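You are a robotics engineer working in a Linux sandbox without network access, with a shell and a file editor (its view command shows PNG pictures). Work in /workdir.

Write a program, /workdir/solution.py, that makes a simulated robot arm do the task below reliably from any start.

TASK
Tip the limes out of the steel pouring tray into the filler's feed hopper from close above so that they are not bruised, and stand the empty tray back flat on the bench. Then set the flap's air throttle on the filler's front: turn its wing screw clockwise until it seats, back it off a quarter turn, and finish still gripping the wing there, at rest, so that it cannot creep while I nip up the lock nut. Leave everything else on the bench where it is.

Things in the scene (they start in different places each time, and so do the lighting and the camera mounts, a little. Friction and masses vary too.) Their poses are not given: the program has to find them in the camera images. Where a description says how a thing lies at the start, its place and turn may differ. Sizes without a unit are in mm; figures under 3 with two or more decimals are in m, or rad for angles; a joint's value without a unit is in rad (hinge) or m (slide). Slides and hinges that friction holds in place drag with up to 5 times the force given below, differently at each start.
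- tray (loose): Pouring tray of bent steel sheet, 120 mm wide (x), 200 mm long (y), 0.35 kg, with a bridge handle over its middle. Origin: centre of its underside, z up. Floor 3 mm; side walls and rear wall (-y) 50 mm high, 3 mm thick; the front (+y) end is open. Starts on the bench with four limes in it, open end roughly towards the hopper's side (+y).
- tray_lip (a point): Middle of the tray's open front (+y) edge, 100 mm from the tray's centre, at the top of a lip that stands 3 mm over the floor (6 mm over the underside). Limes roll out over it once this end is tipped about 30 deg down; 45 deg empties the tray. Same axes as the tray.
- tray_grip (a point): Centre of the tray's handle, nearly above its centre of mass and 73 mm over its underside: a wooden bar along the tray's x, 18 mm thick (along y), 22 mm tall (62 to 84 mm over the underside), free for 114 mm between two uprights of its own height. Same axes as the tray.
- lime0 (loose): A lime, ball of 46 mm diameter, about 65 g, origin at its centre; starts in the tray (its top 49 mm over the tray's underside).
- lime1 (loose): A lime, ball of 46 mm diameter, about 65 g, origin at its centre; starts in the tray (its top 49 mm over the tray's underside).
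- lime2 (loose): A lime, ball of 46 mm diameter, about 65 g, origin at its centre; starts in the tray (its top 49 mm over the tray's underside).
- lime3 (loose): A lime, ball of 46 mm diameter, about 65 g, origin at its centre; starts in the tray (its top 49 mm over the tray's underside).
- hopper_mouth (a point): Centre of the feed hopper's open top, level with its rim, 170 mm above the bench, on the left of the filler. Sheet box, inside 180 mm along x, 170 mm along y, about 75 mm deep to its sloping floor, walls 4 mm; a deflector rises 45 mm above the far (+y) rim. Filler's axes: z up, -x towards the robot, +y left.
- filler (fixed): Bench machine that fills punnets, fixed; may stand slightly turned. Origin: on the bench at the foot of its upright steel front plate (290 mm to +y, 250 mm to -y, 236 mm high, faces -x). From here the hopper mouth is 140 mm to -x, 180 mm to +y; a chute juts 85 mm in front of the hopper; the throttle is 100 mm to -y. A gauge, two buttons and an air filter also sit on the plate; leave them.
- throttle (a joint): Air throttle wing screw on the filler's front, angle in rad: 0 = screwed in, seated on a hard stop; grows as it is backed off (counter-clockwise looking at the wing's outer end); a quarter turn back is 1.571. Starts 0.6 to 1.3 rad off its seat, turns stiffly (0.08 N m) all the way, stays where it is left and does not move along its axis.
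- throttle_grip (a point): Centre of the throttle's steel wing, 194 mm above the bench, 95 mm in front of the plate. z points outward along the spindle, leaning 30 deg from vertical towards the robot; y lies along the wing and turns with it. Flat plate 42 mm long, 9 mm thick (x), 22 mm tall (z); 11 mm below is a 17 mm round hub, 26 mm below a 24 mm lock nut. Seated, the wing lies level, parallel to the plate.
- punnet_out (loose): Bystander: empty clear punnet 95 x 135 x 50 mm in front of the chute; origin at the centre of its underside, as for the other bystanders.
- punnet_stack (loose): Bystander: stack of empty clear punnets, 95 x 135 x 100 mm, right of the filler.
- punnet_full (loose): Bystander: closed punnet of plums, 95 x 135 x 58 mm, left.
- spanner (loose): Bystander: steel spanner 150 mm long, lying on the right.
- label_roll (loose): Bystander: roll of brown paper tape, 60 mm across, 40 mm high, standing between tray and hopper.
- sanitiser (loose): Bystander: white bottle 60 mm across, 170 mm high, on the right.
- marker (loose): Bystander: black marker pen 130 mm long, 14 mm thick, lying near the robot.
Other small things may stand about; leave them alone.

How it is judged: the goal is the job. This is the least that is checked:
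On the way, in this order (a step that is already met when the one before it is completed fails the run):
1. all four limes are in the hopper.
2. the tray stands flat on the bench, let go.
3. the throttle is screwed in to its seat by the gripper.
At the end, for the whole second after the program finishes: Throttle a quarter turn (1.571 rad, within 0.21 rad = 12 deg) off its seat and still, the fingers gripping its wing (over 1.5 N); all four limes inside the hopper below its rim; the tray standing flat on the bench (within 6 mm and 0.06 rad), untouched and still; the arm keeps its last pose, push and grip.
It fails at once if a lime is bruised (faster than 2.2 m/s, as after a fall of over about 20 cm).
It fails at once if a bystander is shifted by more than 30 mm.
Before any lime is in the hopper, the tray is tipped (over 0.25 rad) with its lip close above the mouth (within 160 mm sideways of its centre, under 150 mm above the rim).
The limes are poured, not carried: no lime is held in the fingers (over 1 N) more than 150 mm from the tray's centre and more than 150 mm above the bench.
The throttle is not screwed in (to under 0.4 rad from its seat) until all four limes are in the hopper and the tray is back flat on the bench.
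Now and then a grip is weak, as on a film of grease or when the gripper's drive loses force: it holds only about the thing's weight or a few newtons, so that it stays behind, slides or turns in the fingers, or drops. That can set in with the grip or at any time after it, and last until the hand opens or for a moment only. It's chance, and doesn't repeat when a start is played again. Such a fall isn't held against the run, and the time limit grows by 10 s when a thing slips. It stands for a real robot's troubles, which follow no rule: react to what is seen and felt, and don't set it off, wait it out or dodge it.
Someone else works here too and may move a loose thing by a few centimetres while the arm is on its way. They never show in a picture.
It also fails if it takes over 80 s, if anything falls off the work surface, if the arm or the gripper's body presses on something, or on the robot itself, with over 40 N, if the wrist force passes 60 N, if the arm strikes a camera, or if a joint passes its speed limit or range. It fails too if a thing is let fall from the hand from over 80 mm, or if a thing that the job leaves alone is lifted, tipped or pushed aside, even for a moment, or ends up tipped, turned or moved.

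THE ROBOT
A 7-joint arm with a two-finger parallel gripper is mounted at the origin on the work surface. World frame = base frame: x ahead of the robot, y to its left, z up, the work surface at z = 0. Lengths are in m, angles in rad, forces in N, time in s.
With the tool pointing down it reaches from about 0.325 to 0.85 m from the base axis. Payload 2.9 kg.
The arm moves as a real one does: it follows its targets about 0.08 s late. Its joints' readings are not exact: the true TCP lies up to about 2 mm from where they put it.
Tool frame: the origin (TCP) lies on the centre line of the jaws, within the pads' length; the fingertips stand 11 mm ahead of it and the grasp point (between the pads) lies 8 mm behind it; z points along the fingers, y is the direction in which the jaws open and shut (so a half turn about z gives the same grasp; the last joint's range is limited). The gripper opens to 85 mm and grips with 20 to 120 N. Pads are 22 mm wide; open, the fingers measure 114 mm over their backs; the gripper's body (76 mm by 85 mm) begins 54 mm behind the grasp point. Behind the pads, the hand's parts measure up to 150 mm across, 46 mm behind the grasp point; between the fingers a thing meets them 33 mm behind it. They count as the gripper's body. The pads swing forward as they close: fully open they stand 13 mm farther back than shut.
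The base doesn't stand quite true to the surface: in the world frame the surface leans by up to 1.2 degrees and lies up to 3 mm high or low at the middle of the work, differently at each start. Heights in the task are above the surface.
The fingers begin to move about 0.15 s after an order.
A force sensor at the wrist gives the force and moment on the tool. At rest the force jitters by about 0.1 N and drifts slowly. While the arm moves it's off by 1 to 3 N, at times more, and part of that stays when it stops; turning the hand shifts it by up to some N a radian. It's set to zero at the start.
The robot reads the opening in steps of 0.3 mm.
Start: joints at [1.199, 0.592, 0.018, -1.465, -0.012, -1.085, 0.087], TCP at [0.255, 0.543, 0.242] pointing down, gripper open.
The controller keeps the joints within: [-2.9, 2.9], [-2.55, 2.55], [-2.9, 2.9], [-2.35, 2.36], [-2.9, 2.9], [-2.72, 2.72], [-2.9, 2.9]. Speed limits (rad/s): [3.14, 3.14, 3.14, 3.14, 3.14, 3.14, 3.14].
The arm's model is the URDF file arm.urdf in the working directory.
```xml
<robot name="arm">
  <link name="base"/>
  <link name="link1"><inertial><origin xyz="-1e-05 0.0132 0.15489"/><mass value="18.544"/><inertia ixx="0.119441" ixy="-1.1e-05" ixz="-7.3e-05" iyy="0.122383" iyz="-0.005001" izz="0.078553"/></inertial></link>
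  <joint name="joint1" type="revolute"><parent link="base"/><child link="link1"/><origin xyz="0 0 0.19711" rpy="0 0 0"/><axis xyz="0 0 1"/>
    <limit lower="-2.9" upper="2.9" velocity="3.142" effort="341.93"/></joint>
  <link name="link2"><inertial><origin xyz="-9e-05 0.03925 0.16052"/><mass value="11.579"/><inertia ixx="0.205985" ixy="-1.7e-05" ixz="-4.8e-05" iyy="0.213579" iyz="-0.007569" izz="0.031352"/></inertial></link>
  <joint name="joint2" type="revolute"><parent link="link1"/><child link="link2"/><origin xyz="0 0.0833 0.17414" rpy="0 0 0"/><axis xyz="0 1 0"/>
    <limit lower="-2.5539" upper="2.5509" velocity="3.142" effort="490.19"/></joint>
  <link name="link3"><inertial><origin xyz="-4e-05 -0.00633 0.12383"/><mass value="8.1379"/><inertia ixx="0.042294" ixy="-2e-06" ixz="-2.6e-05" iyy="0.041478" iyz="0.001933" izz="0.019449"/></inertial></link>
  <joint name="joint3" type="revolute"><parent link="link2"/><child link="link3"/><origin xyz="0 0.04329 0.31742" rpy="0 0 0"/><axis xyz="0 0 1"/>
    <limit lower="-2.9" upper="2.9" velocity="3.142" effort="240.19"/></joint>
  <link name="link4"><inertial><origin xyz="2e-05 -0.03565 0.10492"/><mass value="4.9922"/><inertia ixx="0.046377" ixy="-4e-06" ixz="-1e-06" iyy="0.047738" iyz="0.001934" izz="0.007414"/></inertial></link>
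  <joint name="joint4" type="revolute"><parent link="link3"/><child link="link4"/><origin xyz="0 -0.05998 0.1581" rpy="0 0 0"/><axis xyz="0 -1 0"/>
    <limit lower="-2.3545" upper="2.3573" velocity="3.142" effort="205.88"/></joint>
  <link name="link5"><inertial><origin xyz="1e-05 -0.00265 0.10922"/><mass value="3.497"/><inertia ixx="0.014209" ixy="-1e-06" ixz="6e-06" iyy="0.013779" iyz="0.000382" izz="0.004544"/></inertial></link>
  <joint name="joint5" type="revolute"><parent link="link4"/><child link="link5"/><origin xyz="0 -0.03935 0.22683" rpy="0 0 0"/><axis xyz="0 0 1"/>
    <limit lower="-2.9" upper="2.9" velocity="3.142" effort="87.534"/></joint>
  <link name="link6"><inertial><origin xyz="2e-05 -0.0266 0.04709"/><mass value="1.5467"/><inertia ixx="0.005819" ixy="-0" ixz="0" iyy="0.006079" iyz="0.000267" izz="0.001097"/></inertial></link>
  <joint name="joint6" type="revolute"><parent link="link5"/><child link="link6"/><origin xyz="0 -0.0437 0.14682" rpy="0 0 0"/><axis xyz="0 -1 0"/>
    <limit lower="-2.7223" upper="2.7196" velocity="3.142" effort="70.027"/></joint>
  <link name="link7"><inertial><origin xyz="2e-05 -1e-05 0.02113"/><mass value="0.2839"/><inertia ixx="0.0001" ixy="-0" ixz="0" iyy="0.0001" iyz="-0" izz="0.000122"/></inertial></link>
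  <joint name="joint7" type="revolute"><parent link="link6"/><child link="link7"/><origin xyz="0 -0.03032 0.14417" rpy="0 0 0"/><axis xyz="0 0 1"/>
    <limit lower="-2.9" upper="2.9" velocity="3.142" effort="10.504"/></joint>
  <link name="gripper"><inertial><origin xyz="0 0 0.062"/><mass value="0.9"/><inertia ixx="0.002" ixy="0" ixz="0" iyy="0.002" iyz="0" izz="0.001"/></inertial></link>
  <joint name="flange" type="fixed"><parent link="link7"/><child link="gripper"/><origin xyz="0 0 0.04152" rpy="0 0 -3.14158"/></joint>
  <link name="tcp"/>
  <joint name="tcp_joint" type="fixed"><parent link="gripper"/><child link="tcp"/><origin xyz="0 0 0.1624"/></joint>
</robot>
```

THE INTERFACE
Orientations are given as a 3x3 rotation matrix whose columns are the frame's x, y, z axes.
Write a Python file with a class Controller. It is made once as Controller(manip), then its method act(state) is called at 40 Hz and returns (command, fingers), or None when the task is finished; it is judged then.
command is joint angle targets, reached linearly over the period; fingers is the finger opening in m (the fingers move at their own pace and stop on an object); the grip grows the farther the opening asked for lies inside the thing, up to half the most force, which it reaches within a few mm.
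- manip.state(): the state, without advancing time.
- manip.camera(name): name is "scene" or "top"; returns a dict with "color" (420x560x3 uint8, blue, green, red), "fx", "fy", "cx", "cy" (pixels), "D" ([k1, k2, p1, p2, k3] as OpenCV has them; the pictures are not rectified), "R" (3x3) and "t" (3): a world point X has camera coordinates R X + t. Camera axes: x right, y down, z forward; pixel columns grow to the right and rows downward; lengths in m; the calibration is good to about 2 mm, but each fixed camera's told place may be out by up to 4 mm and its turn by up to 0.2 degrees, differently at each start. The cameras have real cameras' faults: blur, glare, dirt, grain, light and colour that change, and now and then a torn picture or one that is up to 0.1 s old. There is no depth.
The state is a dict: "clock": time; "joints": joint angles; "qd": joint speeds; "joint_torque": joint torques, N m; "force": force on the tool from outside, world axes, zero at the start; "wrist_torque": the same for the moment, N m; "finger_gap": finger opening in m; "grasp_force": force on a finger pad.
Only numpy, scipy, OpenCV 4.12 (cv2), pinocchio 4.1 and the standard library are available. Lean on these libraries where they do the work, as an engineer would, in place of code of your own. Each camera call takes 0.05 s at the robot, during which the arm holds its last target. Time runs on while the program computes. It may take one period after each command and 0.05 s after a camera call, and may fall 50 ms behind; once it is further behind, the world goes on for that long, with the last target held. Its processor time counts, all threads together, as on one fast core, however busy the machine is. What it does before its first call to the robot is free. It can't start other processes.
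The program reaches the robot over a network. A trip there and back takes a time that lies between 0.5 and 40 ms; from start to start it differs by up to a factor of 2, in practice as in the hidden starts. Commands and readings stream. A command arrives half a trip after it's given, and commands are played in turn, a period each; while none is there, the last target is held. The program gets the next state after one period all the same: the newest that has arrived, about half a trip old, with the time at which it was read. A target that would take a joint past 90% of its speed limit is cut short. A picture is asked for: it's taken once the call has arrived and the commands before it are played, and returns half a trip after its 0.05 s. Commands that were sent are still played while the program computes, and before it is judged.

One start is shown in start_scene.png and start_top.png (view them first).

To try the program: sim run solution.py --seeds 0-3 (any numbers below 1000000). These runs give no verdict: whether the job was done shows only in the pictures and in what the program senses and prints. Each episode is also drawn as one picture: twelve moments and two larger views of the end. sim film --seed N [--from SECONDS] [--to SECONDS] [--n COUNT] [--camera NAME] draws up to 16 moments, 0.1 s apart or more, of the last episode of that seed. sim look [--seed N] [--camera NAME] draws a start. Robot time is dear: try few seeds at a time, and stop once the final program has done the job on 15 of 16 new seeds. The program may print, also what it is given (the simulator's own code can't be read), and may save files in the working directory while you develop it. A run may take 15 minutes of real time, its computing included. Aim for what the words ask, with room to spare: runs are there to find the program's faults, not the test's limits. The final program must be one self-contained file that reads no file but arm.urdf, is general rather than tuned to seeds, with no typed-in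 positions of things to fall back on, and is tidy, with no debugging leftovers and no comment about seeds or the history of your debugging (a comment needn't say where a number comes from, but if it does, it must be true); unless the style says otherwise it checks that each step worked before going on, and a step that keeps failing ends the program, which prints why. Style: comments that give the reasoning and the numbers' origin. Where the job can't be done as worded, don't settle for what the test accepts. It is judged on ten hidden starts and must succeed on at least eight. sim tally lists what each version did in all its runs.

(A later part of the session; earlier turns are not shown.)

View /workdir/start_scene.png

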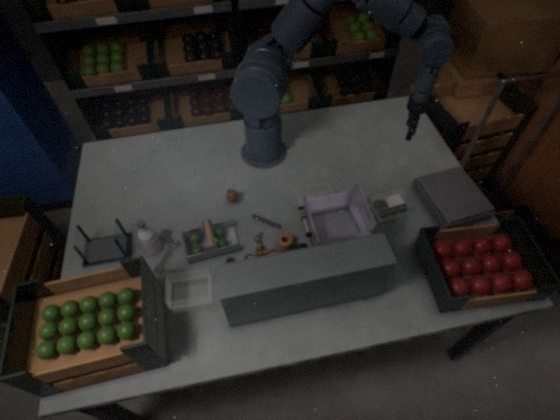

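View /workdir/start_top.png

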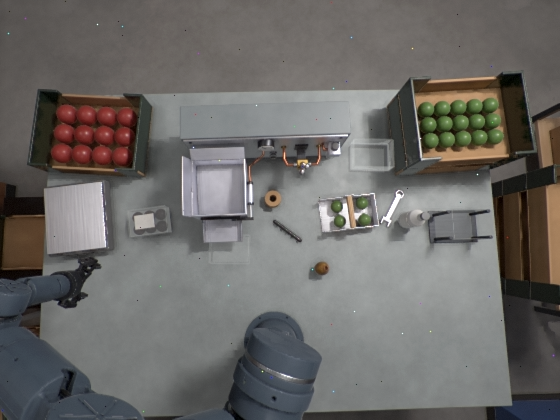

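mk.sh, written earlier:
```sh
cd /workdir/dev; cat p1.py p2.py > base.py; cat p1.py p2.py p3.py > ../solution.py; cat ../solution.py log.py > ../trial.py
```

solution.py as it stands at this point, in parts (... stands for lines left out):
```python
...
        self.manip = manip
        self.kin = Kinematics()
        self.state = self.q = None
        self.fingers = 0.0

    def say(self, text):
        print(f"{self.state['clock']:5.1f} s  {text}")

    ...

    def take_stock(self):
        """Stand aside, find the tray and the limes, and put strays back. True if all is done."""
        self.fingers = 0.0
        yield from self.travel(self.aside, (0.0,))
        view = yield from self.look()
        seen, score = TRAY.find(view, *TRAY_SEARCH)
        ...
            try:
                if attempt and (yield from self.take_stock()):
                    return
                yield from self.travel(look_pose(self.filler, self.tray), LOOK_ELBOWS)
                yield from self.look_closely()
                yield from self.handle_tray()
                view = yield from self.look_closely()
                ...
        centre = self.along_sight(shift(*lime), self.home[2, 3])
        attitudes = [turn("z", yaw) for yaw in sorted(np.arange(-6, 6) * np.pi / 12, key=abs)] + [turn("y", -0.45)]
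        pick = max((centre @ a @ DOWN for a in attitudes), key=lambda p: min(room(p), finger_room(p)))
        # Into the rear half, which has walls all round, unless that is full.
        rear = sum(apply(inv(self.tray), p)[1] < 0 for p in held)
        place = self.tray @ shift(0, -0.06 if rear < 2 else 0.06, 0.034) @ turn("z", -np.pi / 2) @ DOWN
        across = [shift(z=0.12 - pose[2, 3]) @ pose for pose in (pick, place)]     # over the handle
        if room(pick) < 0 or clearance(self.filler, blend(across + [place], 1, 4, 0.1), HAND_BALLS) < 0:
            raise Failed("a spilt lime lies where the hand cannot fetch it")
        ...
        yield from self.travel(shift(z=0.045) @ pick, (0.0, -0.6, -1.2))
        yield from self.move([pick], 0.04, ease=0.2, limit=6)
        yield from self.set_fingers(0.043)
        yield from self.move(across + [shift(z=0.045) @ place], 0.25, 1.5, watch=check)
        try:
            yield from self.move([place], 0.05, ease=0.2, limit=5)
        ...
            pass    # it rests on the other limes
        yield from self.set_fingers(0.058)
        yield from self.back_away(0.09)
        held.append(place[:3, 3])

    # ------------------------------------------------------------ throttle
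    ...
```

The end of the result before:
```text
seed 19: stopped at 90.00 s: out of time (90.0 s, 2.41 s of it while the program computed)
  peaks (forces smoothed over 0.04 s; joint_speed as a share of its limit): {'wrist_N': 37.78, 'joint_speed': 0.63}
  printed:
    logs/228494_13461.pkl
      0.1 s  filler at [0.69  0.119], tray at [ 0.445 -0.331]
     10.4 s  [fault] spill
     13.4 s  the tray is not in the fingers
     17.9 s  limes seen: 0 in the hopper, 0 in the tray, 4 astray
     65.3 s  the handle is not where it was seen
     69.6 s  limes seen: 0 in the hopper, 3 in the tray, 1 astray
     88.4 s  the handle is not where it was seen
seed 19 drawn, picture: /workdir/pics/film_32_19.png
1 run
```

```bash
cd /workdir; python3 dev/plot.py logs/228494_13461.pkl 9 80
```

View /tmp/b.png

View /tmp/a.png

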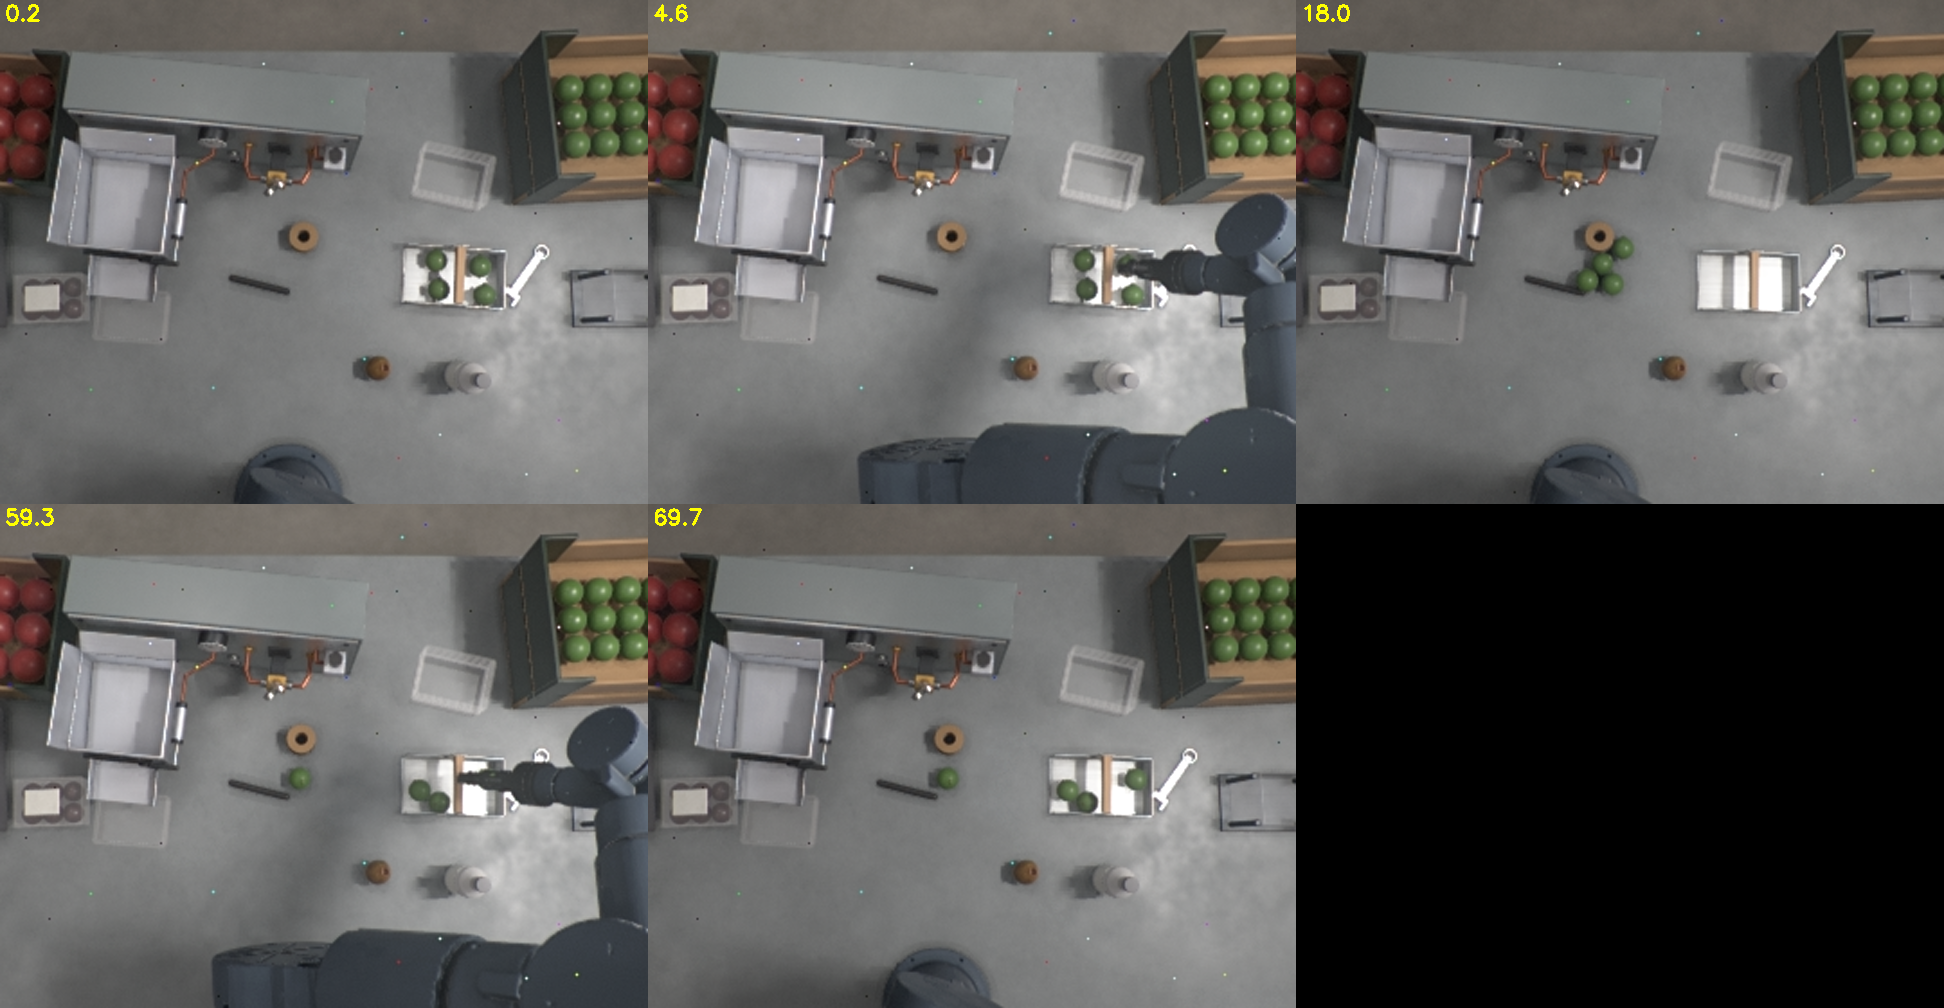

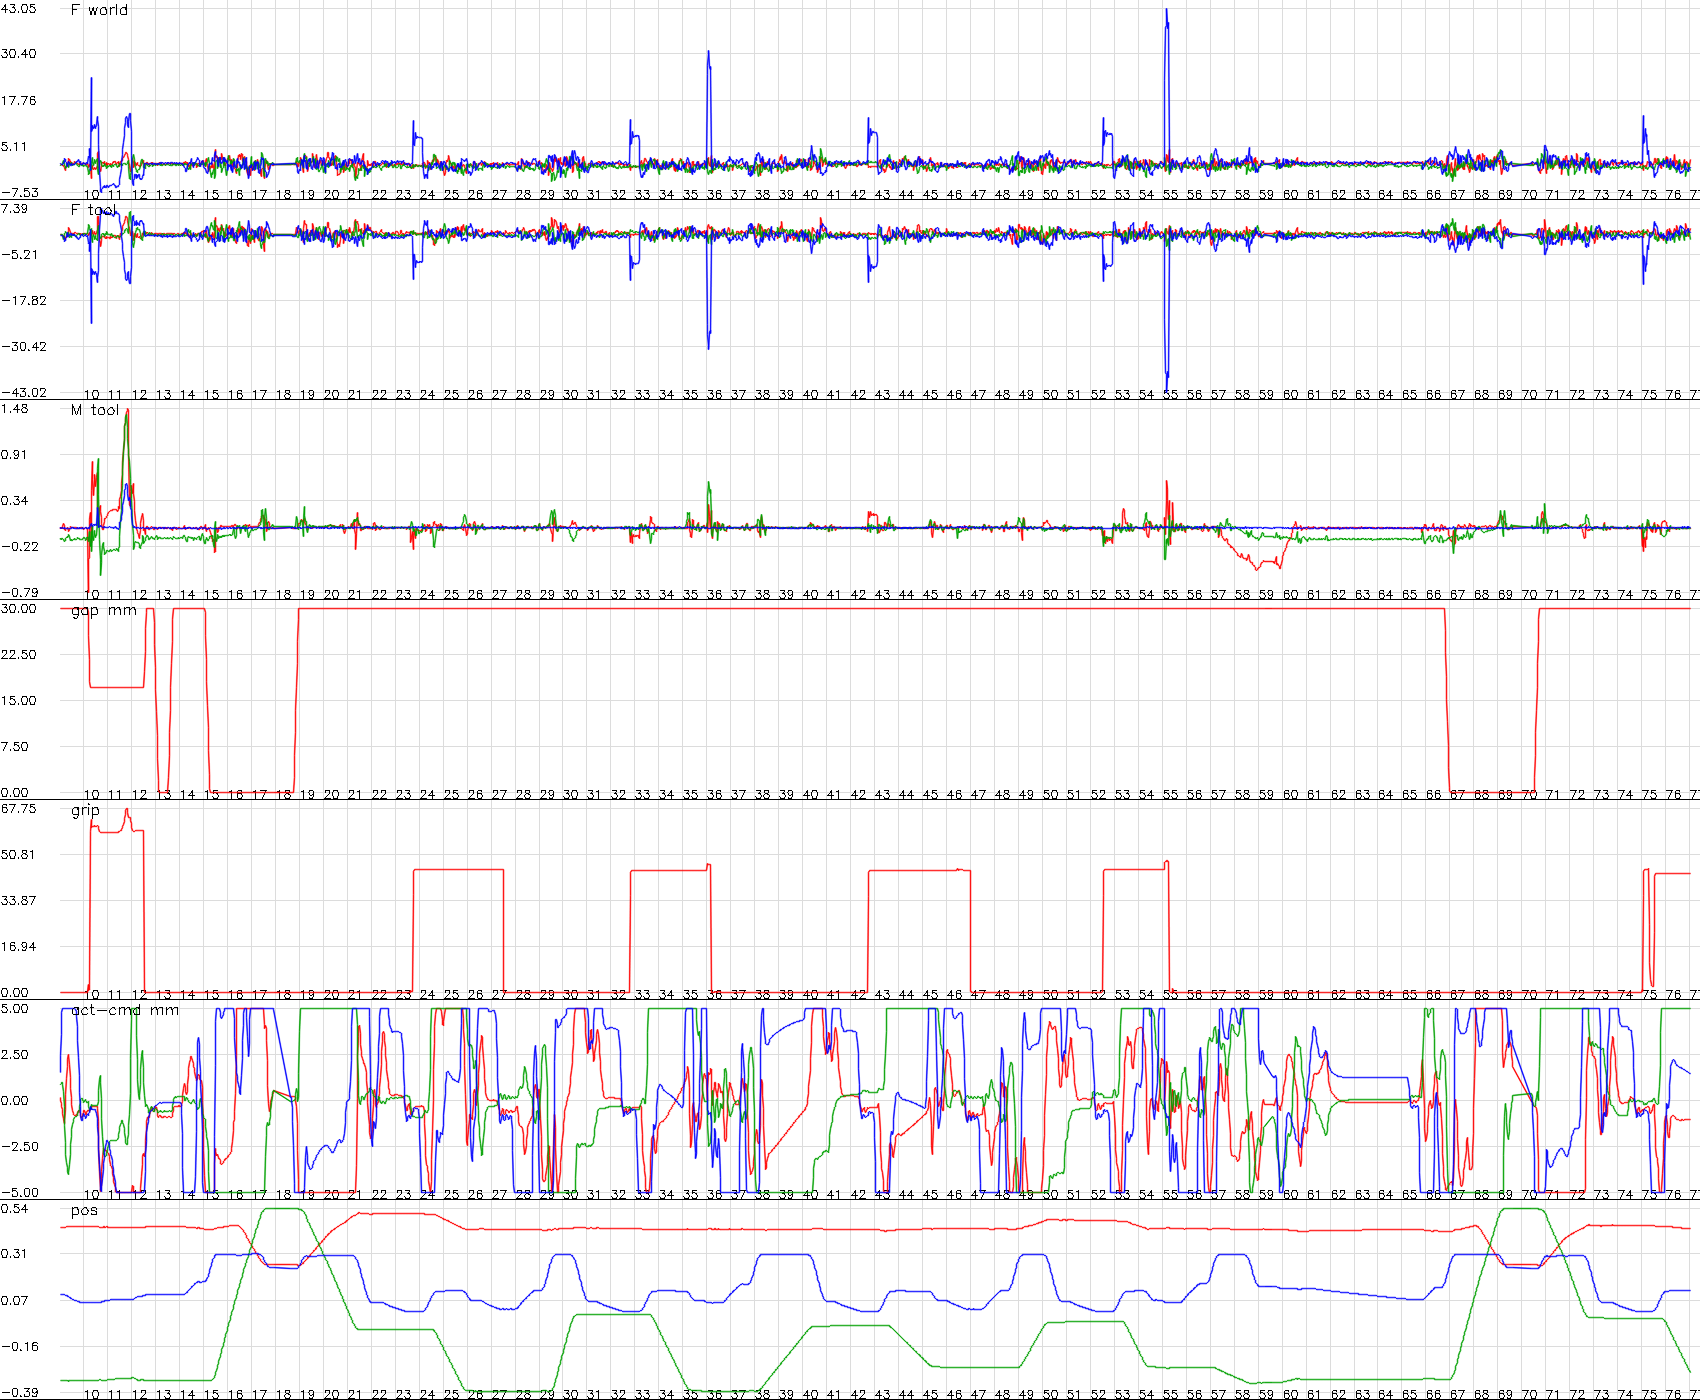

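```bash
cd /workdir; python3 - <<'E'
s=open('dev/p3.py').read()
a=s.index("        # Into the rear half");b=s.index("        across = [")
s=s[:a]+'''        # Into a free corner, by preference at the rear, with the fingertips just above the walls.
        corners = [self.tray @ shift(x, y, 0.065) @ turn("z", -np.pi / 2) @ DOWN
                   for y in (-0.065, 0.055) for x in (-0.028, 0.028)]
        place = max(corners, key=lambda c: min([0.045] + [np.linalg.norm(c[:2, 3] - p[:2]) for p in held]))
'''+s[b:]
a=s.index("        yield from self.move(across + [shift(z=0.045)");b=s.index("        held.append(")
s=s[:a]+'''        yield from self.move(across + [shift(z=0.02) @ place], 0.3, 2.0, watch=check)
        yield from self.move([place], 0.04, ease=0.2, limit=6)
        yield from self.set_fingers(0.058)
        yield from self.back_away(0.04)
'''+s[b:]
s=s.replace('''                    return
                yield from self.travel(look_pose''','''                    return
                self.fingers = 0.0
                yield from self.travel(look_pose''')
open('dev/p3.py','w').write(s)
E
sh dev/mk.sh; (cat trial.py; echo "MODE=['spill']; SP=0.16"; cat dev/fault.py) > fc.py; sim run fc.py --seeds 19; cat solution.py
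```

```text
seed 19: stopped at 80.00 s: out of time (80.0 s, 2.16 s of it while the program computed)
  peaks (forces smoothed over 0.04 s; joint_speed as a share of its limit): {'wrist_N': 15.46, 'joint_speed': 0.64}
  printed:
    logs/228824_15326.pkl
      0.1 s  filler at [0.69  0.119], tray at [ 0.445 -0.331]
     10.7 s  [fault] spill
     13.7 s  the tray is not in the fingers
     18.2 s  limes seen: 0 in the hopper, 0 in the tray, 4 astray
     76.9 s  the limes are poured and the tray is back on the bench
seed 19 drawn, picture: /workdir/pics/film_33_19.png
1 run
"""Pour the limes into the filler's hopper, stand the tray back, and set the air throttle.

The top camera finds the filler and the tray by matching models of their edges and colours.
That is good to a few mm, so heights and the throttle's axis are then taken by touch.
Units: m, rad, N, s. Dimensions come from the task description unless a comment says otherwise.
"""
import cv2
import numpy as np
import pinocchio as pin
from scipy.ndimage import convolve1d, gaussian_filter1d, maximum_filter1d
from scipy.spatial.distance import cdist
from scipy.spatial.transform import Rotation, Slerp

DT = 0.025
UP = np.array([0.0, 0.0, 1.0])


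class Failed(Exception):
    """The job cannot go on; the message says why."""


class Setback(Exception):
    """A step did not work this time and may be tried again."""


# ---------------------------------------------------------------- poses (4x4 matrices)

def shift(x=0.0, y=0.0, z=0.0):
    pose = np.eye(4)
    pose[:3, 3] = x, y, z
    return pose


def turn(axis, angle):
    pose = np.eye(4)
    pose[:3, :3] = pin.exp3(angle * np.eye(3)["xyz".index(axis)])
    return pose


def planar(x, y, yaw, z=0.0):
    return shift(x, y, z) @ turn("z", yaw)


def yaw_of(pose):
    return np.arctan2(pose[1, 0], pose[0, 0])


def distance(a, b):
    return np.linalg.norm(a[:3, 3] - b[:3, 3])


def apply(pose, points):
    return np.asarray(points) @ pose[:3, :3].T + pose[:3, 3]


inv = np.linalg.inv


def along(corners, step):
    """Points spaced along a polyline, and the line's direction at each."""
    points, tangents = [], []
    for a, b in zip(np.array(corners[:-1], float), np.array(corners[1:], float)):
        length = np.linalg.norm(b - a)
        n = max(1, round(length / step))
        points += [a + (b - a) * (i + 0.5) / n for i in range(n)]
        tangents += [(b - a) / length] * n
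    return np.array(points), np.array(tangents)


# ---------------------------------------------------------------- vision

class View:
    """An undistorted picture, reduced to maps that hardly depend on the lighting."""

    def __init__(self, shots):
        cam = shots[0]
        self.K = np.array([[cam["fx"], 0, cam["cx"]], [0, cam["fy"], cam["cy"]], [0, 0, 1]])
        self.R, self.t = np.array(cam["R"]), np.array(cam["t"])
        self.eye = -self.R.T @ self.t
        # The median over the shots removes grain and the odd torn picture.
        image = np.median([s["color"] for s in shots], axis=0).astype(np.float32)
        image = cv2.undistort(image, self.K, np.array(cam["D"]))
        # Most of the picture's middle is grey bench, which gives the white balance, and its
        # darkest parts show how much veiling glare there is to take off.
        h, w = image.shape[:2]
        middle = image[h // 4:3 * h // 4, w // 4:3 * w // 4].reshape(-1, 3)[::7] + 1
        lit = middle[middle.max(1) < 250]
        image /= np.median(lit / lit.mean(1, keepdims=True), axis=0)
        veil = 0.6 * np.percentile(middle.mean(1), 0.3)
        self.image = np.maximum(image - veil, 0) + 0.12 * (np.median(middle) - veil) + 1

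    def maps(self, blur):
        """Channels: edge direction as (cos, sin) of twice its angle, wood or copper, lime green."""
        image = cv2.GaussianBlur(self.image, (0, 0), blur)
        total = image.sum(2)
        gx, gy = (cv2.Sobel(np.log(total), -1, *d) / 8 for d in ((1, 0), (0, 1)))
        # Smoothing the products lets a thin bright rim count as one edge along its middle.
        xx, yy, xy = (cv2.GaussianBlur(p, (0, 0), 0.8) for p in (gx * gx, gy * gy, gx * gy))
        norm = xx + yy + (0.025 / blur) ** 2
        b, g, r = cv2.split(image)
        # Overexposed wood turns yellow, so `warm` reaches a little past red = green. Limes are
        # yellow-green, which tells them from steel under a blue-green light.
        warm = np.clip(np.minimum((r - b) / 2, r - g + 0.3 * (r - b)) / total / 0.07, 0, None)
        green = np.clip(np.minimum(g - r, (g - b) / 2 - (g - r) / 4) / total / 0.04, 0, None)
        return cv2.merge([(xx - yy) / norm, 2 * xy / norm, np.tanh(warm), np.tanh(green)])

    def homogeneous(self, points):
        return (np.asarray(points) @ self.R.T + self.t) @ self.K.T

    def pixels(self, points):
        p = self.homogeneous(points)
        return p[..., :2] / p[..., 2:]

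    def sample(self, maps, points, offsets):
        """The maps at every point (columns) moved by every world offset (rows)."""
        p = self.homogeneous(points).T.astype(np.float32)
        d = (self.K @ self.R @ offsets.T).astype(np.float32)
        u, v, w = (p[i][None] + d[i][:, None] for i in range(3))
        return cv2.remap(maps, u / w, v / w, cv2.INTER_LINEAR)


class Model:
    """A thing's look: polylines that show as edges, and weighted ones that show a colour."""

    WARM, GREEN = 2, 3

    def __init__(self, edges, colours):
        self.edges, self.colours = edges, colours

    def scores(self, view, maps, step, offsets, attitude):
        """Match at each offset, for the thing turned by the 3x3 attitude."""
        points, tangents = (np.vstack(part) @ attitude.T
                            for part in zip(*(along(line, step) for line in self.edges)))
        centre = offsets.mean(0)
        d = view.pixels(points + centre + 0.01 * tangents) - view.pixels(points + centre)
        twice = 2 * np.arctan2(d[:, 1], d[:, 0])
        points, weights = [points], [np.zeros((len(points), 4))]
        weights[0][:, :2] = -np.c_[np.cos(twice), np.sin(twice)] / len(twice)
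        for line, channel, weight in self.colours:
            points.append(along(line, step / 2)[0] @ attitude.T)
            weights.append(np.zeros((len(points[-1]), 4)))
            weights[-1][:, channel] = weight / len(points[-1])
        seen = view.sample(maps, np.vstack(points), offsets)
        return seen.reshape(len(offsets), -1) @ np.vstack(weights).ravel().astype(np.float32)

    def find(self, view, guess, reach, swing, yaw_step):
        """Best upright pose within reach (x, y) and swing (yaw) of a guess, and its score."""
        x, y, z = guess[:3, 3]
        yaw, cell = yaw_of(guess), 0.007
        for blur, step in ((1.6, 0.03), (1.0, 0.008), (0.8, 0.005)):
            maps = view.maps(blur)
            nx, ny, nyaw = (int(np.ceil(r)) for r in (reach[0] / cell, reach[1] / cell, swing / yaw_step))
            grid = np.mgrid[-nx:nx + 1, -ny:ny + 1, 0:1].reshape(3, -1).T * cell + (x, y, z)
            yaws = yaw + yaw_step * np.arange(-nyaw, nyaw + 1)
            score = np.array([self.scores(view, maps, step, grid, turn("z", a)[:3, :3]) for a in yaws])
            i, j = np.unravel_index(score.argmax(), score.shape)
            yaw, (x, y, z) = yaws[i], grid[j]
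            reach, swing, cell, yaw_step = (1.5 * cell,) * 2, 1.5 * yaw_step, cell / 4, yaw_step / 4
        return planar(x, y, yaw, z), score.max()


def bar(x, y, z):
    return [(-x, y, z), (x, y, z)]


# The housing's top and the copper pipes beside the throttle were measured in the pictures.
FILLER = Model(
    edges=[[(0.003, -0.246, 0.24), (0.003, 0.29, 0.24), (0.115, 0.29, 0.24), (0.115, -0.246, 0.24),
            (0.003, -0.246, 0.24)],
           [(-0.05, 0.091, 0.17), (-0.234, 0.091, 0.17)], [(-0.234, 0.091, 0.17), (-0.234, 0.267, 0.17)]],
    colours=[([(-0.063, -0.1 + s * 0.032, 0.139), (-0.063, -0.1 + s * 0.052, 0.139),
               (-0.045, -0.1 + s * 0.06, 0.15), (-0.005, -0.1 + s * 0.06, 0.15)], Model.WARM, 0.5)
             for s in (-1, 1)])

# A warm bar with nothing warm beside or beyond it, between the tray's three walls.
TRAY = Model(
    edges=[[(0.0585, 0.1, 0.05), (0.0585, -0.0985, 0.05), (-0.0585, -0.0985, 0.05), (-0.0585, 0.1, 0.05)],
           bar(0.055, 0.1, 0.005), bar(0.055, -0.009, 0.08), bar(0.055, 0.009, 0.08)],
    colours=[(bar(0.055, y, 0.08), Model.WARM, weight) for y, weight in
             ((-0.007, 0.35), (0, 0.1), (0.007, 0.35), (-0.016, -0.4), (0.016, -0.4))]
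    + [([(s * x, -0.003, 0.08), (s * x, 0.003, 0.08)], Model.WARM, weight)
       for s in (-1, 1) for x, weight in ((0.046, 0.1), (0.052, 0.15), (0.063, -0.15), (0.069, -0.1))])
# Where to search, as (middle, reach, swing, yaw step): the bench in front of the robot, for a
# filler that faces it and a tray that opens roughly to +y.
FILLER_SEARCH = (shift(0.65, 0), (0.25, 0.35), 0.25, 0.025)
TRAY_SEARCH = (shift(0.47, -0.13), (0.27, 0.37), 1.0, 0.1)


CELL = 0.003


def plan_view(view, image, height):
    """A grid of world points over the bench at this height, and the image's values at them."""
    grid = np.mgrid[0.0:1.0:CELL, -0.7:0.7:CELL, height:height + 0.5][..., 0].transpose(1, 2, 0)
    return grid, cv2.remap(image, view.pixels(grid).astype(np.float32), None, cv2.INTER_LINEAR)


def find_clutter(view, spot):
    """Points on dark or coloured things within 90 mm of a spot, other than the lime lying there."""
    grid, seen = plan_view(view, np.dstack([view.image.sum(2), view.maps(0.8)[..., 2:].max(2)]), 0.023)
    away = np.linalg.norm(grid[..., :2] - spot[:2], axis=-1)
    ring = (away > 0.03) & (away < 0.09)
    return grid[ring & ((seen[..., 0] < 0.6 * np.median(seen[ring, 0])) | (seen[..., 1] > 0.45))]


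def find_limes(view, height, allowed):
    """Centres of the limes whose middles lie at this height, where allowed(points) holds."""
    n = round(0.023 / CELL)     # a lime's radius
    grid, green = plan_view(view, view.maps(0.8)[..., Model.GREEN], height)
    inside = allowed(grid)
    # Glare pales a lime, so each spot is compared with the greenest one near it.
    peak = cv2.dilate(cv2.GaussianBlur(green, (0, 0), 2), np.ones((2 * n + 1, 2 * n + 1)))
    green = (green > np.maximum(0.45 * peak, 0.22)).astype(np.float32)
    disc = (np.hypot(*np.mgrid[-n:n + 1, -n:n + 1]) < 0.85 * n).astype(np.float32)
    # Limes that touch make one blob, so take one disc at a time, from the outline inwards.
    crowd = cv2.GaussianBlur(green, (0, 0), n)
    limes = []
    while True:
        cover = cv2.filter2D(green, -1, disc / disc.sum()) * inside
        if cover.max() < 0.43:      # a wall may hide half of a lime
            return limes
        i, j = np.unravel_index(np.where(cover < 0.43, -1, cover - 0.6 * crowd).argmax(), cover.shape)
        limes.append(grid[i, j])
        cv2.circle(green, (int(j), int(i)), n, 0, -1)


def within(pose, half_x, half_y):
    """A test for points that lie over a rectangle centred on the pose."""
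    return lambda points: (np.abs(apply(inv(pose), points)[..., :2]) < (half_x, half_y)).all(-1)


# ---------------------------------------------------------------- paths and clearance

def blend(waypoints, speed, spin, ease=0.4):
    """Poses, one per period, through the waypoints, with starts, stops and corners eased."""
    points = np.array([w[:3, 3] for w in waypoints])
    turns = Rotation.from_matrix([w[:3, :3] for w in waypoints])
    spans = np.maximum(np.linalg.norm(np.diff(points, axis=0), axis=1) / speed,
                       (turns[1:] * turns[:-1].inv()).magnitude() / spin)
    knots = np.r_[0, np.cumsum(spans + 1e-4)]
    t = np.clip(np.arange(-ease / 2, knots[-1] + ease / 2 + DT, DT), 0, knots[-1])
    quats = Slerp(knots, turns)(t).as_quat()
    quats[1:] *= np.cumprod(np.sign((quats[1:] * quats[:-1]).sum(1)))[:, None]
    track = np.c_[quats, np.array([np.interp(t, knots, p) for p in points.T]).T]
    window = np.hanning(2 * round(ease / DT / 2) + 1)
    track = convolve1d(track, window / window.sum(), axis=0, mode="nearest")
    poses = np.tile(np.eye(4), (len(t), 1, 1))
    poses[:, :3, :3], poses[:, :3, 3] = Rotation.from_quat(track[:, :4]).as_matrix(), track[:, 4:]
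    return poses


# Boxes round the filler's parts (x, y, z ranges in its frame). Sizes that the description
# leaves out were triangulated from the two cameras and rounded outwards.
FILLER_BOXES = np.array([
    [(0.0, 0.12), (-0.25, 0.29), (0.0, 0.24)],          # housing
    [(-0.245, 0.0), (0.065, 0.31), (0.0, 0.17)],        # hopper with its flap cylinder
    [(-0.32, -0.234), (0.11, 0.25), (0.0, 0.14)],       # chute
    [(-0.05, 0.0), (0.09, 0.27), (0.0, 0.215)],         # hopper's back sheet
    [(-0.234, -0.04), (0.265, 0.31), (0.0, 0.215)],     # deflector
    [(-0.04, 0.0), (-0.035, 0.09), (0.06, 0.23)],       # gauge and buttons
    [(-0.085, 0.0), (-0.125, -0.075), (0.115, 0.175)],  # throttle body
    [(-0.068, 0.0), (-0.165, -0.035), (0.13, 0.16)],    # its pipes
    [(-0.118, -0.07), (-0.122, -0.078), (0.15, 0.215)],  # wing
    [(-0.05, 0.0), (-0.22, -0.175), (0.1, 0.215)],      # air filter
])
# Balls (x, y, z, radius) that fill the half-open hand and the wrist, in the tool frame.
HAND_BALLS = np.array([(0, y, z, r) for y, z, r in (
    (-0.025, -0.015, 0.02), (0.025, -0.015, 0.02), (-0.04, -0.055, 0.025), (0.04, -0.055, 0.025),
    (0, -0.095, 0.05), (0, -0.13, 0.05), (0, -0.17, 0.05), (0, -0.21, 0.055), (0, -0.25, 0.06))])
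# Points on the tray's outline and handle.
TRAY_BALLS = np.pad(np.vstack(
    [along([(0.06, 0.1, z), (0.06, -0.1, z), (-0.06, -0.1, z), (-0.06, 0.1, z), (0.06, 0.1, z)], 0.015)[0]
     for z in (0.0, 0.05)] + [along(bar(0.065, 0, 0.084), 0.015)[0]]), ((0, 0), (0, 1)))


def clearance(filler, poses, balls):
    """Least distance between the filler's parts and the balls, carried through the poses."""
    points = np.array([apply(inv(filler) @ pose, balls[:, :3]) for pose in poses])[:, :, None]
    outside = np.maximum(FILLER_BOXES[..., 0] - points, points - FILLER_BOXES[..., 1])
    gaps = np.linalg.norm(np.maximum(outside, 0), axis=-1) + np.minimum(outside.max(-1), 0)
    return (gaps.min(-1) - balls[:, 3]).min()


class Kinematics:
    """Joint 3 sets where the elbow stands; the other six joints give the tool's pose."""

    LIMITS = np.array([2.9, 2.55, 2.9, 2.35, 2.9, 2.72, 2.9]) - 0.03

    def __init__(self):
        self.model = pin.buildModelFromUrdf("arm.urdf")
        self.data = self.model.createData()
        self.tcp = self.model.getFrameId("tcp")

    def pose(self, q):
        pin.framesForwardKinematics(self.model, self.data, q)
        return self.data.oMf[self.tcp].homogeneous.copy()

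    def solve(self, goal, q, elbow):
        q = q.copy()
        q[2] = elbow
        for _ in range(30):
            now = self.pose(q)
            error = np.r_[goal[:3, 3] - now[:3, 3], pin.log3(goal[:3, :3] @ now[:3, :3].T)]
            if np.abs(error).max() < 1e-5:
                break
            J = pin.computeFrameJacobian(self.model, self.data, q, self.tcp, pin.LOCAL_WORLD_ALIGNED)
< truncated lines 318-636 >
... raise Setback("the tray is not seen under the hand")

    def take_stock(self):
        """Stand aside, find the tray and the limes, and put strays back. True if all is done."""
        self.fingers = 0.0
        yield from self.travel(self.aside, (0.0,))
        view = yield from self.look()
        seen, score = TRAY.find(view, *TRAY_SEARCH)
        if score < 0.55 * self.tray_score:
            raise Failed("the tray is not to be seen upright on the bench")
        self.tray = self.along_sight(seen, self.home[2, 3])
        poured = self.count_poured(view)
        limes = [p for p in find_limes(view, 0.023, lambda p: True)
                 if not self.in_hopper(self.along_sight(shift(*p), 0.1)[:3, 3])
                 and all(np.linalg.norm(p - other) > 0.04 for other in self.others)]
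        in_tray = within(self.tray, 0.05, 0.1)
        held = [p for p in limes if in_tray(p)]
        strays = [p for p in limes if not in_tray(p)][:max(0, 4 - poured - len(held))]
        self.say(f"limes seen: {poured} in the hopper, {len(held)} in the tray, {len(strays)} astray")
        self.loaded = not self.tipped or (poured < 4 and bool(held or strays))
        # After a clean pour, a lime that is nowhere else is in the hopper, even if glare hides it.
        if poured < 4 and not self.loaded and self.dropped:
            raise Failed("not all the limes can be found")
        for lime in strays:
            yield from self.return_lime(lime, find_clutter(view, lime), held)
        return self.standing and not self.loaded

    # ------------------------------------------------------------ tray

    def empty_tray(self):
        for attempt in range(5):
            try:
                if attempt and (yield from self.take_stock()):
                    return
                self.fingers = 0.0
                yield from self.travel(look_pose(self.filler, self.tray), LOOK_ELBOWS)
                yield from self.look_closely()
                yield from self.handle_tray()
                view = yield from self.look_closely()
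                if self.standing and self.count_poured(view) >= 4:
                    return
            except Setback as why:
                self.say(why)
                if self.fingers == 0 and self.gap > 0.012 and self.target[2, 3] > 0.11:
                    raise Failed("the load is caught on something, too high up to let it go")
                yield from self.set_fingers(max(0.05, self.gap + 0.008))
                yield from self.back_away(0.06)
        raise Failed("the tray could not be emptied and stood back")

    def handle_tray(self):
        """Take the tray, pour if it holds limes, and stand it back where it came from."""
        lean = choose_lean(self.filler, self.tray, self.home)
        hold = at_handle(GRIP_HEIGHT, lean)
        yield from self.feel_handle(lean)
        if self.standing:
            self.home = self.tray
        elif abs(self.tray[2, 3] - self.home[2, 3]) < 0.003:
            self.standing = True    # its handle is at the height it had on the bench
        if self.loaded or not self.standing:
            out, back = (plan_carry(self.filler, place, hold) for place in (self.tray, self.home))
            yield from self.set_fingers(0.05)
            yield from self.move([out[0]], 0.05, ease=0.25, limit=9)
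            yield from self.set_fingers(0.0)
            self.check_grip()
            self.standing = False
            yield from self.carry(out if self.loaded else out[:6])
            way = list(back[5:2:-1])
            if self.loaded:
                way = (yield from self.pour(hold)) + [back[6]] + way
            self.standing = yield from self.set_down(way, back)
            self.tray = self.home
            yield from self.set_fingers(0.05)
            yield from self.move([self.tray @ at_handle(0.12, lean)], 0.15, ease=0.25)
        self.fingers = 0.0
        yield from self.move([look_pose(self.filler, self.tray)], elbows=LOOK_ELBOWS)

    def feel_handle(self, lean):
        """Touch the handle with the shut fingers: the bench may be several mm high or low."""
        hold = at_handle(GRIP_HEIGHT, lean)
        whole = blend([*plan_carry(self.filler, self.tray, hold), *(pour_path(self.filler) @ hold)], 1, 3, 0.1)
        elbow = max((0.4, 0.0, -0.4, -0.8, -1.2), key=lambda e: min(0.2, self.kin.comfort(self.q, whole, e)))
        above = 0.016 if self.standing else 0.04    # a fallen tray may lie on something
        yield from self.move([self.tray @ at_handle(HANDLE_TOP + above, lean)], 0.15, 0.8, (elbow,))
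        met = yield from self.touch(self.target[:3, 2], above + 0.016)
        if met is None:
            raise Setback("the handle is not where it was seen")
        self.tray = self.along_sight(self.tray, (met - self.tray @ at_handle(HANDLE_TOP, lean))[2, 3])
        yield from self.move([self.tray @ at_handle(HANDLE_TOP + 0.008, lean)], 0.1, ease=0.15)

    def check_held(self):
        if self.gap < 0.012:        # the bar is 18 mm thick
            self.dropped = True
            raise Setback("the tray is not in the fingers")

    def check_grip(self):
        self.check_held()
        if self.gap > 0.021 or not self.firm:
            raise Setback("the grip on the tray is weak or askew")

    def carry(self, route):
        """Follow the route; if the grip weakens or the tray snags, take it back and set it down."""
        trail = []

        def watch():
            trail.append(self.target)
            self.check_grip()

        try:
            yield from self.move(route[1:], 0.25, 0.9, watch=watch)
        except Setback:
            self.check_held()
            self.standing = yield from self.set_down(trail[::-3], route)
            raise

    def pour(self, hold):
        """Tip the tray; gives the way back to level.

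        At 0.9 rad/s it is tipped about 0.4 rad before the limes have rolled to the lip.
        """
        poses = list(pour_path(self.filler) @ hold)
        yield from self.move(poses, 0.3, 0.9, watch=self.check_held)
        yield from self.wait(0.5)
        self.tipped = True
        return poses[::-1]

    def set_down(self, way, route):
        """Take the tray along the way and onto the route's start. True if it is felt to stand there."""
        # Slow for the last 35 mm: that is more than the tray can have slid down in the fingers.
        above = shift(z=0.022) @ route[2]
        way = [pose for pose in way if pose[2, 3] > above[2, 3]]
        if way:
            yield from self.move(way + [above], 0.3, 1.5, watch=self.check_held)
        try:
            yield from self.move([route[2], route[1]], 0.04, ease=0.2, watch=self.check_held, limit=9)
        except Setback:
            self.check_held()
            self.say("the tray touched down early")
            return False
        met = yield from self.touch(-UP, 0.022, force=4.5)
        self.check_held()
        return met is not None and abs(met[2, 3] - route[0][2, 3]) < 0.004

    def return_lime(self, lime, clutter, held):
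        """Put a spilt lime back into the tray, keeping it low, to be poured with the others."""
        tray = apply(self.tray, TRAY_BALLS[:, :3])

        def room(pose):
            hand = cdist(apply(pose, HAND_BALLS[:, :3]), tray).min(1) - HAND_BALLS[:, 3]
            return min(hand.min(), clearance(self.filler, [pose, shift(z=0.1) @ pose], HAND_BALLS))

        def finger_room(pose):
            tips = apply(pose, [(x, y, 0) for x in (-0.008, 0.008) for y in (-0.037, 0.037)])
            return cdist(tips, clutter).min(initial=0.025)

        centre = self.along_sight(shift(*lime), self.home[2, 3])
        attitudes = [turn("z", yaw) for yaw in sorted(np.arange(-6, 6) * np.pi / 12, key=abs)] + [turn("y", -0.45)]
        pick = max((centre @ a @ DOWN for a in attitudes), key=lambda p: min(room(p), finger_room(p)))
        # Into a free corner, by preference at the rear, with the fingertips just above the walls.
        corners = [self.tray @ shift(x, y, 0.065) @ turn("z", -np.pi / 2) @ DOWN
                   for y in (-0.065, 0.055) for x in (-0.028, 0.028)]
        place = max(corners, key=lambda c: min([0.045] + [np.linalg.norm(c[:2, 3] - p[:2]) for p in held]))
        across = [shift(z=0.12 - pose[2, 3]) @ pose for pose in (pick, place)]     # over the handle
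        if room(pick) < 0 or clearance(self.filler, blend(across + [place], 1, 4, 0.1), HAND_BALLS) < 0:
            raise Failed("a spilt lime lies where the hand cannot fetch it")

        def check():
            if not 0.035 < self.gap < 0.052:
                raise Setback("the lime is not in the fingers")

        self.fingers = 0.064
        yield from self.travel(shift(z=0.045) @ pick, (0.0, -0.6, -1.2))
        yield from self.move([pick], 0.04, ease=0.2, limit=6)
        yield from self.set_fingers(0.043)
        yield from self.move(across + [shift(z=0.02) @ place], 0.3, 2.0, watch=check)
        yield from self.move([place], 0.04, ease=0.2, limit=6)
        yield from self.set_fingers(0.058)
        yield from self.back_away(0.04)
        held.append(place[:3, 3])

    # ------------------------------------------------------------ throttle

    def set_throttle(self):
        self.angle = 0.95       # the middle of its starting range; the closing pads square it up
        yield from self.find_wing()
        seat = None
        for _ in range(5):
            try:
                yield from self.grip_wing()
                if seat is None:
                    seat = yield from self.seat_wing()
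                yield from self.back_off(seat)
                return
            except Setback as why:
                self.say(why)
                yield from self.set_fingers(0.04)
                self.angle = max(self.angle, 0.1)
                yield from self.move([self.wing @ at_wing(self.angle, WING_DEPTH)], 0.05, ease=0.2)
        raise Failed("the throttle could not be set")

    def find_wing(self):
        """Feel for the wing's top, then put the open fingers on both sides of it."""
        seen = self.filler @ WING
        across = (seen @ turn("z", self.angle))[:3, 0]
        yield from self.travel(seen @ at_wing(self.angle, 0.06), (WING_ELBOW,))
        for aside in (0, 0.013, -0.013):
            self.wing = shift(*aside * across) @ seen
            try:
                self.fingers = 0.005    # as wide a feeler as the 9 mm wing cannot pass between
                yield from self.move([self.wing @ at_wing(self.angle, WING_TOP + 0.015)], 0.1, ease=0.25)
                met = yield from self.touch(-seen[:3, 2], 0.029)
                if met is None:
                    raise Setback("the wing is not where it was seen")
                out = (inv(self.wing) @ met)[2, 3] - TIPS - WING_TOP
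                self.wing = self.along_sight(self.wing, out, seen[:3, 2])
                yield from self.move([self.wing @ at_wing(self.angle, WING_TOP + 0.007)], 0.1, ease=0.15)
                yield from self.set_fingers(0.055)
                yield from self.move([self.wing @ at_wing(self.angle, WING_DEPTH)], 0.04, ease=0.25, limit=9)
                return
            except Setback as why:
                self.say(why)
                yield from self.back_away(0.035)
        raise Failed("the wing cannot be found")

    def comply(self):
        """One period at the wing, giving way to the force. Gives the moment about the spindle.

        The hand is never quite on the spindle's axis, so it has to drift as it turns. The arm
        yields about 4 N/mm and answers 0.15 s late, which 1.5 N per mm/s keeps stable. The target
        is also drawn to where the hand really is, or it would wind up against joint friction.
        """
        axes = self.wing[:3, :3]
        force = (self.state["force"] - self.zero[:3]) @ axes
        lag = (self.actual - self.target)[:3, 3] @ axes
        speed = force / (1500, 1500, 4000) + lag / 0.6
        self.wing = self.wing @ shift(*np.clip(speed, -0.012, 0.012) * DT)
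        self.step_to(self.wing @ at_wing(self.angle, WING_DEPTH))
        yield
        if np.linalg.norm(force) > 42:
            raise Setback("the hand binds on the wing")
        return (self.state["wrist_torque"] - self.zero[3:]) @ axes[:, 2]

    def check_wing(self):
        """A gap of just the wing's 9 mm shows that it lies square in the jaws and turns with them."""
        if self.gap < 0.005:
            raise Setback("the wing is not in the fingers")
        if self.gap > 0.0105 or not self.firm:
            raise Setback("the grip on the wing is weak or askew")

    def hand_angle(self):
        return yaw_of(inv(self.wing) @ self.actual) + np.pi / 2

    def grip_wing(self):
        """Close slowly, so that the hand can centre itself on the wing."""
        self.zero = yield from self.tare()
        for self.fingers in np.r_[np.arange(0.04, 0, -0.016 * DT), np.zeros(16)]:
            yield from self.comply()
        self.check_wing()

    def seat_wing(self):
        """Turn clockwise until the moment rises clear of the screw's drag; gives the seat's angle."""
        moments = []
        while self.angle > -0.25:
            # The seat is expected at 0, where the wing is parallel to the plate.
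            self.angle -= (0.45 if self.angle > 0.15 else 0.15) * DT
            moment = yield from self.comply()
            self.check_wing()
            if self.angle > 0.15:
                moments.append(moment)
                if moment > 1.2:
                    raise Setback("the screw jams before its seat")
                continue
            drag = np.median(moments[-20:]) if len(moments) >= 20 else 0.4      # 0.4 N m at most
            if moment > drag + 0.35:
                # Hand and screw wind up by about 0.04 rad per N m, as measured against the seat.
                seat = self.hand_angle() + 0.04 * moment
                self.say(f"seated at {seat:.3f} rad with {moment:.2f} N m, after a drag of {drag:.2f} N m")
                yield from self.wait(0.2)
                return seat
        raise Setback("no seat was felt")

    def back_off(self, seat):
        """Turn back a quarter, let the load on the wing die away, and come to rest gripping it."""
        goal = seat + np.pi / 2 + 0.01      # the drag's wind-up comes out again below
        while abs(goal - self.angle) > 1e-6:
            self.angle += np.clip(goal - self.angle, -0.45 * DT, 0.45 * DT)
            yield from self.comply()
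            self.check_wing()
        for _ in range(round(1.2 / DT)):
            self.angle += 0.08 * DT * (yield from self.comply())
            self.check_wing()
        yield from self.wait(0.4)
        self.check_wing()
        opened = self.hand_angle() - seat
        if abs(opened - np.pi / 2) > 0.06:
            raise Setback(f"the wing stands at {opened:.2f} rad")
        self.say(f"done: throttle {opened:.3f} rad off its seat, gripped with {self.state['grasp_force']:.0f} N")
```

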